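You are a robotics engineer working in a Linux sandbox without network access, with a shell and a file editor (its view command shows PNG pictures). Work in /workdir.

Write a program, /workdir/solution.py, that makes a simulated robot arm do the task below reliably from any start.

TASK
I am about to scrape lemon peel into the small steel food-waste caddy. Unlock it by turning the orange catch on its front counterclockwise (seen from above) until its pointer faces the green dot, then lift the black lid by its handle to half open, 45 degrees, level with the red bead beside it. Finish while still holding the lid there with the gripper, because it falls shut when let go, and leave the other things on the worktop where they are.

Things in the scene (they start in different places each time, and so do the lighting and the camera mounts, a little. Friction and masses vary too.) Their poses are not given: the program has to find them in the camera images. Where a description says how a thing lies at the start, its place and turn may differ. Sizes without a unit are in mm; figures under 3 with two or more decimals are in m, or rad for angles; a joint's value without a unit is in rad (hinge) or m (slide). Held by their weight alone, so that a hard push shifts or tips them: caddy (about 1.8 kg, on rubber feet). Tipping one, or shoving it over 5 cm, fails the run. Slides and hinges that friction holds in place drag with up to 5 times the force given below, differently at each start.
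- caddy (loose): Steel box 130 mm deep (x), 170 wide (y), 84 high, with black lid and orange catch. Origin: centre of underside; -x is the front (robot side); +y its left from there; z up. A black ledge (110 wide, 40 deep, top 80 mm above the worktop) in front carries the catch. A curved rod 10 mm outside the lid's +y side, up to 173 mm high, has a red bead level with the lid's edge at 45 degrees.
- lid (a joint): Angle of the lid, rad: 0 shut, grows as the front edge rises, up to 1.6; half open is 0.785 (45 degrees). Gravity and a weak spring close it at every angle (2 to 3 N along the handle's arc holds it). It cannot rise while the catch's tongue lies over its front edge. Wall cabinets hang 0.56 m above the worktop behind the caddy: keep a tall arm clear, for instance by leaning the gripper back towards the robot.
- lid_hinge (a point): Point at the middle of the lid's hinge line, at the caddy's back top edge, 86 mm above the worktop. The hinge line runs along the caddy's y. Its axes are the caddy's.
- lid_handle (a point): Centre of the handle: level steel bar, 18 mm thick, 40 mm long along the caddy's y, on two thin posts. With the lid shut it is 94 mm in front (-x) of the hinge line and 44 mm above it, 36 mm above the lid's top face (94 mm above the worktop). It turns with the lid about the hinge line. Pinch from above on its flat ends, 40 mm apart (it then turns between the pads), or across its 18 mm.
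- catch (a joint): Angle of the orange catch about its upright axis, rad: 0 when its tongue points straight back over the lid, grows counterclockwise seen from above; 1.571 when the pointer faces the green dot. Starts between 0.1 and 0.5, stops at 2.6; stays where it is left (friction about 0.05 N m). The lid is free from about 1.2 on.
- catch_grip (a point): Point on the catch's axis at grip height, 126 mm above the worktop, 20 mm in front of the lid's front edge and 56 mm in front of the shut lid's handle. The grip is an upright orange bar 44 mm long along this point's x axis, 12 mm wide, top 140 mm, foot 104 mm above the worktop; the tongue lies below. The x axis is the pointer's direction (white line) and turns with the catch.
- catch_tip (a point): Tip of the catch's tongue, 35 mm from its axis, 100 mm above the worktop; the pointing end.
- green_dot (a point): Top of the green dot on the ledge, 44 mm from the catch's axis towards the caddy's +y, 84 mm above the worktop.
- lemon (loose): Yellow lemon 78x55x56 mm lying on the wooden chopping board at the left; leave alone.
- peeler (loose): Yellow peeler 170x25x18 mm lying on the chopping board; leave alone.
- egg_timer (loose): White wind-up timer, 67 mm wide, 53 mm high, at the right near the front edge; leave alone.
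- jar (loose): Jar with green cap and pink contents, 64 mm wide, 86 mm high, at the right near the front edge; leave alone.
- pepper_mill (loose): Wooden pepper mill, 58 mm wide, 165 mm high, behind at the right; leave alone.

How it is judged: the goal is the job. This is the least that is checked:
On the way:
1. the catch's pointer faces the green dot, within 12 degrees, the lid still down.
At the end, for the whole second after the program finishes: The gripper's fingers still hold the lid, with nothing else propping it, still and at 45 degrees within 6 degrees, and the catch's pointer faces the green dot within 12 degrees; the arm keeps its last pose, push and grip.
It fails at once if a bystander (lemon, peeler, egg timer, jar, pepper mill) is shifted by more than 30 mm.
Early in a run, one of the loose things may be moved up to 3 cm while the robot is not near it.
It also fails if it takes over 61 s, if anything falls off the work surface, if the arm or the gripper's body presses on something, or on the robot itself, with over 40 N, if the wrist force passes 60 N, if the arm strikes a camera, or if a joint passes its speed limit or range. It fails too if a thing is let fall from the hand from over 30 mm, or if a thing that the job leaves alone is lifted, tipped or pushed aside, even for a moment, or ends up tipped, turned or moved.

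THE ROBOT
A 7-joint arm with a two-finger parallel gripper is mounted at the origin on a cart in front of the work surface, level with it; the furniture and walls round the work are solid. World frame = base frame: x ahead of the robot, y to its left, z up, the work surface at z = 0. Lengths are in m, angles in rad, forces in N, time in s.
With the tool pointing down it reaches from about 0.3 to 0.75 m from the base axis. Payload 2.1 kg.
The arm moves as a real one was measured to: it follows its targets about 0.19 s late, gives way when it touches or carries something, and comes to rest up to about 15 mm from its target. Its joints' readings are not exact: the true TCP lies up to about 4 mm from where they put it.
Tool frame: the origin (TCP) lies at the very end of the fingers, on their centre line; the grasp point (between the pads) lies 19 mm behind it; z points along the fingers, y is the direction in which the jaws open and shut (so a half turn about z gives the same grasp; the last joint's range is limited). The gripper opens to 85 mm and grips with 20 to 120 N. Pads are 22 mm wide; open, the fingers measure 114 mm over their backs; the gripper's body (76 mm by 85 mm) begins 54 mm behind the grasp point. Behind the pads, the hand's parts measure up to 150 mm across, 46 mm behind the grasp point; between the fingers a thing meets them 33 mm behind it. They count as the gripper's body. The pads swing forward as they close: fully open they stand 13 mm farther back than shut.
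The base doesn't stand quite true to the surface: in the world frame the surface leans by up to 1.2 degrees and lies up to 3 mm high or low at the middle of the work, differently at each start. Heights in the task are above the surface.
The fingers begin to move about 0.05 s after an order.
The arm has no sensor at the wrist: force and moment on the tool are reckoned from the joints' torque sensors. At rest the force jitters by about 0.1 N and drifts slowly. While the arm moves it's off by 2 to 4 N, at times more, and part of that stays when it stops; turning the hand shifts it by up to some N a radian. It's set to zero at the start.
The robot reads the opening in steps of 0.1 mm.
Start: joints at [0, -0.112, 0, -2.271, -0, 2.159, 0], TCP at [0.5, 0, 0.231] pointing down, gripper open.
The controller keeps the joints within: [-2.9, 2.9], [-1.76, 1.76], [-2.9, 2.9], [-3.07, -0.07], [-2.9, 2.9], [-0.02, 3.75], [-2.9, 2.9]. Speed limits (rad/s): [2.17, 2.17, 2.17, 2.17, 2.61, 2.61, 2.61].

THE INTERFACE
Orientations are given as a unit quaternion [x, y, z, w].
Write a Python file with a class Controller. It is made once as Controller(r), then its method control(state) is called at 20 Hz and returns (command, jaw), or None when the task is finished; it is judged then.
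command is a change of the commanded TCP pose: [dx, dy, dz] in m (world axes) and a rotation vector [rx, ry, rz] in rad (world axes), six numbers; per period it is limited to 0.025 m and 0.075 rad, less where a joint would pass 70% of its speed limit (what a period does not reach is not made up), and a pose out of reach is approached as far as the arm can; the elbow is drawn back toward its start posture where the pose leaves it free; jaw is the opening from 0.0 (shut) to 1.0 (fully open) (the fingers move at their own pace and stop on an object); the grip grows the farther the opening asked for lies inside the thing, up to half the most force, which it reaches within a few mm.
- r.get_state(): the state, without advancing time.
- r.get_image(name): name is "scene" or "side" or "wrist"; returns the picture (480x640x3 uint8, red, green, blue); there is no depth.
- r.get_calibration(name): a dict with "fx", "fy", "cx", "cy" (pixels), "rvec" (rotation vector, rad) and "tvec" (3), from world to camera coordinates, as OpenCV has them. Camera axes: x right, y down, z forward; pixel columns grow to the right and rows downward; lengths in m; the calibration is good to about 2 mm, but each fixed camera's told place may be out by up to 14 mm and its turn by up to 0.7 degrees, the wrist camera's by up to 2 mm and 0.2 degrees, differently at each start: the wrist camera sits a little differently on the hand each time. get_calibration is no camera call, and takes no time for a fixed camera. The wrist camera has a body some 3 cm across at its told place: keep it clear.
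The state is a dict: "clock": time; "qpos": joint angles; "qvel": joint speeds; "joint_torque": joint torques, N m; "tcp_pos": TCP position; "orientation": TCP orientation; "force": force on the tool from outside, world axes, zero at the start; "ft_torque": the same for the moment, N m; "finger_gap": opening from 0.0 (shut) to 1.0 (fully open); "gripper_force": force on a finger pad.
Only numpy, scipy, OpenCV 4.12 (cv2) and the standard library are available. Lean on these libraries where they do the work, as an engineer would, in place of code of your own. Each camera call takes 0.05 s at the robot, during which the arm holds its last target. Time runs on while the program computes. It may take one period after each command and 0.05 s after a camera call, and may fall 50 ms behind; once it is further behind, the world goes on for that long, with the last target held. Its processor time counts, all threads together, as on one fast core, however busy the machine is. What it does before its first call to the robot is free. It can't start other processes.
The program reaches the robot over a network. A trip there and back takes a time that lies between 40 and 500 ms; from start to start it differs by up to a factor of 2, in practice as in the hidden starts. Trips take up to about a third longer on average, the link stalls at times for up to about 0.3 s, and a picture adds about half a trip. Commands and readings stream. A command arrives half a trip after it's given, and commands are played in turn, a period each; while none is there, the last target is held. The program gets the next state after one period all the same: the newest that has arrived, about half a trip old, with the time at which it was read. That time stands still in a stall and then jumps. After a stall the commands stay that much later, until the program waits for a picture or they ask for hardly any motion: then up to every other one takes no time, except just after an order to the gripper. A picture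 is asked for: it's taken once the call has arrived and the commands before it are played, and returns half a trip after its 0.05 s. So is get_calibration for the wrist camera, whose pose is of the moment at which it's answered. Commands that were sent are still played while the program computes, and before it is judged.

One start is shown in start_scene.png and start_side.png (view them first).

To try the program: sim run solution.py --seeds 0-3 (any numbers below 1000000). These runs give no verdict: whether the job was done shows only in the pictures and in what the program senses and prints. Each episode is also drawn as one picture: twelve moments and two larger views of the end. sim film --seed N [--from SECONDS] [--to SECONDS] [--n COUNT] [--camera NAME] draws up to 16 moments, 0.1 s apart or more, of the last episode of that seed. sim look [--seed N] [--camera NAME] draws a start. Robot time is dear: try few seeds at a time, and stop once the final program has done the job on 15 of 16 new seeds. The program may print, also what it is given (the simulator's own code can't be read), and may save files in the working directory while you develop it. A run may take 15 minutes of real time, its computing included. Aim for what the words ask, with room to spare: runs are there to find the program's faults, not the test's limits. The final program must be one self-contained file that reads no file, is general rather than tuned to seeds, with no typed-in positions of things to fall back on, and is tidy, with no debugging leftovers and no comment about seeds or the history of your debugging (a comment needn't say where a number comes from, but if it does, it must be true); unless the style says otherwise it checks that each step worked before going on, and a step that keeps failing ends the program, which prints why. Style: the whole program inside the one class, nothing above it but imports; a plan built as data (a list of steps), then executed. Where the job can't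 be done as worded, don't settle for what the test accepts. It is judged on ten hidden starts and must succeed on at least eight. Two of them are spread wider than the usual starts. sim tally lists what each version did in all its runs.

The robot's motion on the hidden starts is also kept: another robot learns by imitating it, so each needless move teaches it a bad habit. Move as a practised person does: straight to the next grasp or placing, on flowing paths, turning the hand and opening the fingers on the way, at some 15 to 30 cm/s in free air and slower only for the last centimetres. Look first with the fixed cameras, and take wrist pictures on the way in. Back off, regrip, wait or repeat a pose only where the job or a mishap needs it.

View /workdir/start_scene.png

View /workdir/start_side.png

```bash
cd /workdir; ls -la; sim --help; nproc; python3 -c "import sys,numpy,scipy,cv2;print(sys.version,numpy.__version__,scipy.__version__)"
```

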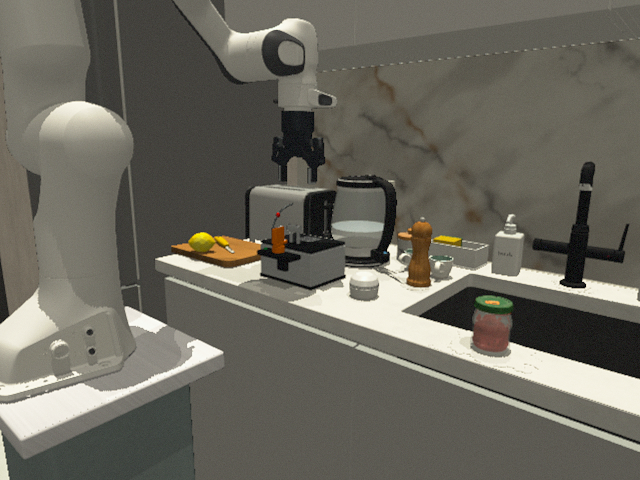

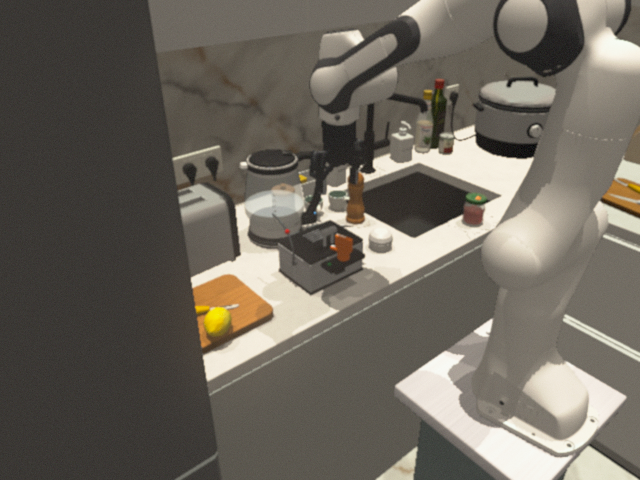

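```text
total 992
drwxr-xr-x  3 agent agent   4096 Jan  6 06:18 .
drwxr-xr-x 23 root  root    4096 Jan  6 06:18 ..
drwxr-xr-x  2 agent agent   4096 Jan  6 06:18 pics
-rw-r--r--  1 agent agent 502624 Jan  1  1970 start_scene.png
-rw-r--r--  1 agent agent 497941 Jan  1  1970 start_side.png
usage: sim [-h] {run,look,film,tally} ...

positional arguments:
  {run,look,film,tally}

options:
  -h, --help            show this help message and exit
4
3.13.15 (main, Aug  5 2026, 12:25:43) [GCC 15.3.0] 2.3.5 1.16.1
```

```bash
cd /workdir; sim run --help; sim look --help; sim film --help; sim tally; ls pics; sim look --seed 0 --camera wrist
```

```text
usage: sim run [-h] [--seeds SEEDS] [--film] program

positional arguments:
  program

options:
  -h, --help     show this help message and exit
  --seeds SEEDS
  --film
usage: sim look [-h] [--seed SEED] [--camera CAMERA]

options:
  -h, --help       show this help message and exit
  --seed SEED
  --camera CAMERA
usage: sim film [-h] [--seed SEED] [--from START] [--to STOP] [--n N]
                [--camera CAMERA]

options:
  -h, --help       show this help message and exit
  --seed SEED
  --from START
  --to STOP
  --n N
  --camera CAMERA
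no runs yet
picture: /workdir/pics/look_1.png
```

View /workdir/pics/look_1.png

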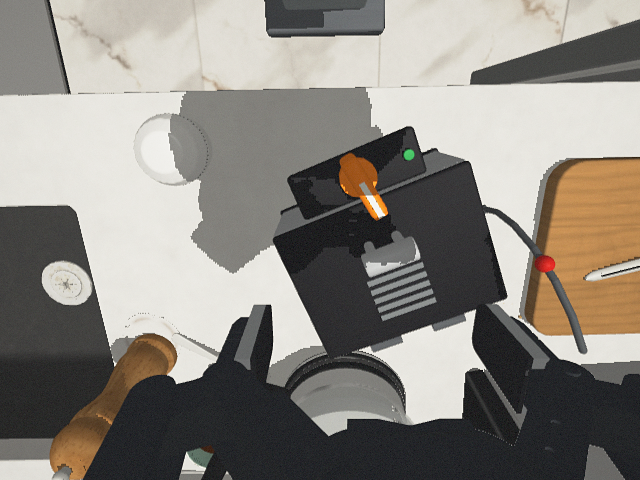

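```bash
cd /workdir; mkdir -p dev data; cat > dev/grab.py <<'E'
import numpy as np, pickle, time, os
class Controller:
    def __init__(s, r):
        s.r=r
    def control(s, st):
        r=s.r; d={'state':st}
        for n in ('wrist','scene','side'):
            t=r.get_state()['clock']
            d[n]=r.get_image(n); t1=r.get_state()['clock']; d[n+'_cal']=r.get_calibration(n)
            print(n,t,t1,r.get_state()['clock'])
        print(st); print(d['wrist_cal'],d['scene_cal'],d['side_cal'])
        pickle.dump(d,open('/workdir/data/start_%d.pkl'%time.time_ns(),'wb'))
        return None
E
sim run dev/grab.py --seeds 0-5; ls data pics
```

```text
seed 0: ran (1.82 s)
  peaks (forces smoothed over 0.04 s; joint_speed as a share of its limit): {'wrist_N': 0.03, 'joint_speed': 0.0}
  printed:
    wrist 0.0 0.1167 0.1833
    scene 0.1833 0.3583 0.3583
    side 0.3583 0.5 0.5
    {'clock': 0.0, 'qpos': array([-2.38803297e-06, -1.07919817e-01,  4.47779163e-06, -2.27058068e+00,
           -2.44213351e-07,  2.15909535e+00,  4.26159315e-06]), 'qvel': array([-0.00236964, -0.00120519, -0.00213212, -0.00016237,  0.00108299,
            0.00335957,  0.00033574]), 'joint_torque': array([-2.97332962e-01, -2.66798308e+01, -4.26703451e-01,  2.27595283e+01,
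            5.74592372e-01,  2.55978886e+00,  1.57258949e-02]), 'tcp_pos': array([4.99693054e-01, 9.36294512e-07, 2.29565444e-01]), 'orientation': array([ 9.99998411e-01, -1.03142693e-06, -1.78275599e-03,  3.48248183e-07]), 'force': array([0., 0., 0.]), 'ft_torque': array([-0.00285796, -0.00184863, -0.00429883]), 'gripper_force': 0.0, 'finger_gap': 0.9994262295081966}
    {'fx': 349.7102609074263, 'fy': 349.7102609074263, 'cx': 321.54665219303564, 'cy': 234.23264356561134, 'rvec': array([-2.05161799, -2.04916014, -0.32872546]), 'tvec': array([ 0.02013   , -0.51404046,  0.22212526])} {'fx': 459.3573092426938, 'fy': 459.3573092426938, 'cx': 319.8353170918495, 'cy': 242.1021025166209, 'rvec': array([ 1.62792368, -0.80322286,  0.58891609]), 'tvec': array([-0.37255571,  0.20433389,  0.76700419])} {'fx': 522.8106570496815, 'fy': 522.8106570496815, 'cx': 322.8117022584109, 'cy': 232.8493458186784, 'rvec': array([ 0.9905458 , -2.18420944,  1.24558981]), 'tvec': array([0.33583977, 0.28876192, 0.99742847])}
seed 1: ran (1.71 s)
  peaks (forces smoothed over 0.04 s; joint_speed as a share of its limit): {'wrist_N': 0.03, 'joint_speed': 0.0}
  printed:
    wrist 0.0 0.1 0.1417
    scene 0.1417 0.2667 0.2667
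    side 0.2667 0.3917 0.3917
    {'clock': 0.0, 'qpos': array([ 4.52103424e-07, -1.07869199e-01,  4.56289978e-07, -2.27056506e+00,
            6.35509160e-07,  2.15910792e+00, -1.08029373e-06]), 'qvel': array([-0.00217266, -0.00012923,  0.0025048 ,  0.0018694 ,  0.00115543,
            0.00213072,  0.00096577]), 'joint_torque': array([ 7.59063217e-03, -2.62722853e+01, -8.85565453e-02,  2.29075591e+01,
            5.87457195e-01,  2.59530371e+00,  1.51898701e-02]), 'tcp_pos': array([4.99698007e-01, 5.64717401e-07, 2.29548298e-01]), 'orientation': array([ 9.99998391e-01,  8.16157735e-07, -1.79397281e-03, -2.39611035e-07]), 'force': array([0., 0., 0.]), 'ft_torque': array([ 0.00424213, -0.00970579,  0.00287156]), 'gripper_force': 0.0, 'finger_gap': 0.9994262295081966}
    {'fx': 349.7102609074263, 'fy': 349.7102609074263, 'cx': 321.54665219303564, 'cy': 234.23264356561134, 'rvec': array([-2.05163215, -2.04917371, -0.32870179]), 'tvec': array([ 0.02013223, -0.51403812,  0.22212264])} {'fx': 459.3573092426938, 'fy': 459.3573092426938, 'cx': 319.8353170918495, 'cy': 242.1021025166209, 'rvec': array([ 1.6628146 , -0.78795085,  0.605171  ]), 'tvec': array([-0.37607631,  0.1980492 ,  0.73965816])} {'fx': 522.8106570496815, 'fy': 522.8106570496815, 'cx': 322.8117022584109, 'cy': 232.8493458186784, 'rvec': array([ 1.00595101, -2.22291197,  1.25478024]), 'tvec': array([0.32954766, 0.301509  , 1.01581729])}
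seed 2: ran (1.86 s)
  peaks (forces smoothed over 0.04 s; joint_speed as a share of its limit): {'wrist_N': 0.04, 'joint_speed': 0.0}
  printed:
    wrist 0.0 0.2167 0.2833
    scene 0.2833 0.4 0.4
    side 0.4 0.5333 0.5333
    {'clock': 0.0, 'qpos': array([ 4.33887422e-06, -1.07928902e-01,  2.26557750e-06, -2.27058548e+00,
           -2.43748027e-06,  2.15910385e+00,  7.63269725e-07]), 'qvel': array([ 0.0016875 ,  0.00063923,  0.00165311, -0.00153465,  0.00140216,
            0.00074387,  0.00015636]), 'joint_torque': array([-3.65578326e-01, -2.67740226e+01, -5.06802768e-01,  2.27241643e+01,
            5.73831582e-01,  2.55191068e+00,  1.06888449e-02]), 'tcp_pos': array([4.99694333e-01, 2.81884898e-06, 2.29568554e-01]), 'orientation': array([ 9.99998422e-01,  3.59192277e-06, -1.77636420e-03,  1.14119927e-06]), 'force': array([0., 0., 0.]), 'ft_torque': array([ 0.00106836,  0.00557373, -0.00303566]), 'gripper_force': 0.0, 'finger_gap': 0.9994262295081966}
    {'fx': 349.7102609074263, 'fy': 349.7102609074263, 'cx': 321.54665219303564, 'cy': 234.23264356561134, 'rvec': array([-2.0516144 , -2.04915657, -0.3287311 ]), 'tvec': array([ 0.02013474, -0.51404132,  0.2221252 ])} {'fx': 459.3573092426938, 'fy': 459.3573092426938, 'cx': 319.8353170918495, 'cy': 242.1021025166209, 'rvec': array([ 1.64682721, -0.77586557,  0.61623252]), 'tvec': array([-0.37163521,  0.18081715,  0.76811589])} {'fx': 522.8106570496815, 'fy': 522.8106570496815, 'cx': 322.8117022584109, 'cy': 232.8493458186784, 'rvec': array([ 0.98838553, -2.17030589,  1.22347097]), 'tvec': array([0.37694152, 0.3057284 , 0.98383808])}
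seed 3: ran (1.68 s)
  peaks (forces smoothed over 0.04 s; joint_speed as a share of its limit): {'wrist_N': 0.03, 'joint_speed': 0.0}
  printed:
    wrist 0.0 0.1 0.1417
    scene 0.1417 0.25 0.25
    side 0.25 0.3667 0.3667
    {'clock': 0.0, 'qpos': array([ 1.79542230e-06, -1.07968089e-01, -5.61236625e-07, -2.27059190e+00,
            4.43257920e-06,  2.15908740e+00,  1.59229310e-06]), 'qvel': array([ 0.00032159,  0.00135036, -0.00016149, -0.00053125,  0.00036824,
           -0.00172403, -0.0002661 ]), 'joint_torque': array([-1.28245468e-01, -2.71739477e+01, -2.54382290e-01,  2.25717370e+01,
            5.68792244e-01,  2.51976495e+00,  1.56509430e-02]), 'tcp_pos': array([4.99691032e-01, 1.44208748e-06, 2.29583808e-01]), 'orientation': array([ 9.99998437e-01, -1.41053226e-06, -1.76820323e-03, -1.86926925e-06]), 'force': array([0., 0., 0.]), 'ft_torque': array([-0.00282332, -0.00392492, -0.00600189]), 'gripper_force': 0.0, 'finger_gap': 0.9994262295081966}
    {'fx': 349.7102609074263, 'fy': 349.7102609074263, 'cx': 321.54665219303564, 'cy': 234.23264356561134, 'rvec': array([-2.05160278, -2.04914524, -0.32875056]), 'tvec': array([ 0.02013125, -0.51404465,  0.22213025])} {'fx': 459.3573092426938, 'fy': 459.3573092426938, 'cx': 319.8353170918495, 'cy': 242.1021025166209, 'rvec': array([ 1.66458578, -0.72113574,  0.64282467]), 'tvec': array([-0.36169995,  0.16807689,  0.75534156])} {'fx': 522.8106570496815, 'fy': 522.8106570496815, 'cx': 322.8117022584109, 'cy': 232.8493458186784, 'rvec': array([ 1.05651196, -2.14118634,  1.26986261]), 'tvec': array([0.337655  , 0.30724096, 0.99699402])}
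seed 4: ran (1.68 s)
  peaks (forces smoothed over 0.04 s; joint_speed as a share of its limit): {'wrist_N': 0.03, 'joint_speed': 0.0}
  printed:
    wrist 0.0 0.0917 0.1417
    scene 0.1417 0.2583 0.2583
    side 0.2583 0.3667 0.3667
    {'clock': 0.0, 'qpos': array([ 1.28017746e-06, -1.07881669e-01,  1.68069017e-06, -2.27056429e+00,
            1.22969925e-06,  2.15910424e+00, -4.41337617e-06]), 'qvel': array([-0.00072207, -0.00130811, -0.00135329,  0.00095262,  0.00090708,
           -0.0002844 , -0.00011331]), 'joint_torque': array([ 7.80335275e-02, -2.64016449e+01, -2.02489500e-02,  2.28612524e+01,
            5.80846186e-01,  2.58995982e+00,  8.64973648e-03]), 'tcp_pos': array([4.99698594e-01, 1.68272436e-06, 2.29554560e-01]), 'orientation': array([ 9.99998399e-01,  3.33994072e-06, -1.78919078e-03, -4.21696561e-07]), 'force': array([0., 0., 0.]), 'ft_torque': array([ 0.01114801, -0.00800697,  0.01197169]), 'gripper_force': 0.0, 'finger_gap': 0.9994262295081966}
    {'fx': 349.7102609074263, 'fy': 349.7102609074263, 'cx': 321.54665219303564, 'cy': 234.23264356561134, 'rvec': array([-2.05162793, -2.04917024, -0.3287087 ]), 'tvec': array([ 0.02013223, -0.51403908,  0.22212336])} {'fx': 459.3573092426938, 'fy': 459.3573092426938, 'cx': 319.8353170918495, 'cy': 242.1021025166209, 'rvec': array([ 1.69547645, -0.79598722,  0.60974811]), 'tvec': array([-0.3699979 ,  0.1987281 ,  0.75307609])} {'fx': 522.8106570496815, 'fy': 522.8106570496815, 'cx': 322.8117022584109, 'cy': 232.8493458186784, 'rvec': array([ 1.0583391 , -2.17529246,  1.27627239]), 'tvec': array([0.33122478, 0.33055468, 1.00970713])}
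seed 5: ran (1.96 s)
  peaks (forces smoothed over 0.04 s; joint_speed as a share of its limit): {'wrist_N': 0.04, 'joint_speed': 0.0}
  printed:
    wrist 0.0 0.1 0.375
    scene 0.375 0.5083 0.5083
    side 0.5083 0.6333 0.6333
    {'clock': 0.0, 'qpos': array([ 1.71531894e-06, -1.07920278e-01,  6.23223492e-07, -2.27058597e+00,
            1.68306559e-06,  2.15909755e+00, -5.47182828e-06]), 'qvel': array([-0.00103607, -0.0024108 ,  0.00130081,  0.0002054 ,  0.00093299,
           -0.00319006, -0.00137598]), 'joint_torque': array([-4.53618407e-01, -2.66816341e+01, -6.00882141e-01,  2.27511804e+01,
            5.71557991e-01,  2.55894815e+00,  1.81285208e-02]), 'tcp_pos': array([4.99691464e-01, 1.47019377e-06, 2.29563477e-01]), 'orientation': array([ 9.99998409e-01,  3.43505070e-06, -1.78407142e-03, -6.68458202e-07]), 'force': array([0., 0., 0.]), 'ft_torque': array([-0.00094213,  0.0025218 ,  0.00404247]), 'gripper_force': 0.0, 'finger_gap': 0.9994262295081966}
    {'fx': 349.7102609074263, 'fy': 349.7102609074263, 'cx': 321.54665219303564, 'cy': 234.23264356561134, 'rvec': array([-2.05161787, -2.04916002, -0.32872541]), 'tvec': array([ 0.0201334 , -0.51404077,  0.22212484])} {'fx': 459.3573092426938, 'fy': 459.3573092426938, 'cx': 319.8353170918495, 'cy': 242.1021025166209, 'rvec': array([ 1.62086079, -0.78577432,  0.61339038]), 'tvec': array([-0.36474758,  0.20531365,  0.73192446])} {'fx': 522.8106570496815, 'fy': 522.8106570496815, 'cx': 322.8117022584109, 'cy': 232.8493458186784, 'rvec': array([ 0.99347231, -2.19428694,  1.20983635]), 'tvec': array([0.35916712, 0.28995687, 0.98432851])}
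6 run
data:
start_1799216413980451504.pkl
start_1799216416286040995.pkl
start_1799216416853233729.pkl
start_1799216417064169111.pkl
start_1799216424838611882.pkl
start_1799216429003854080.pkl

pics:
look_1.png
```

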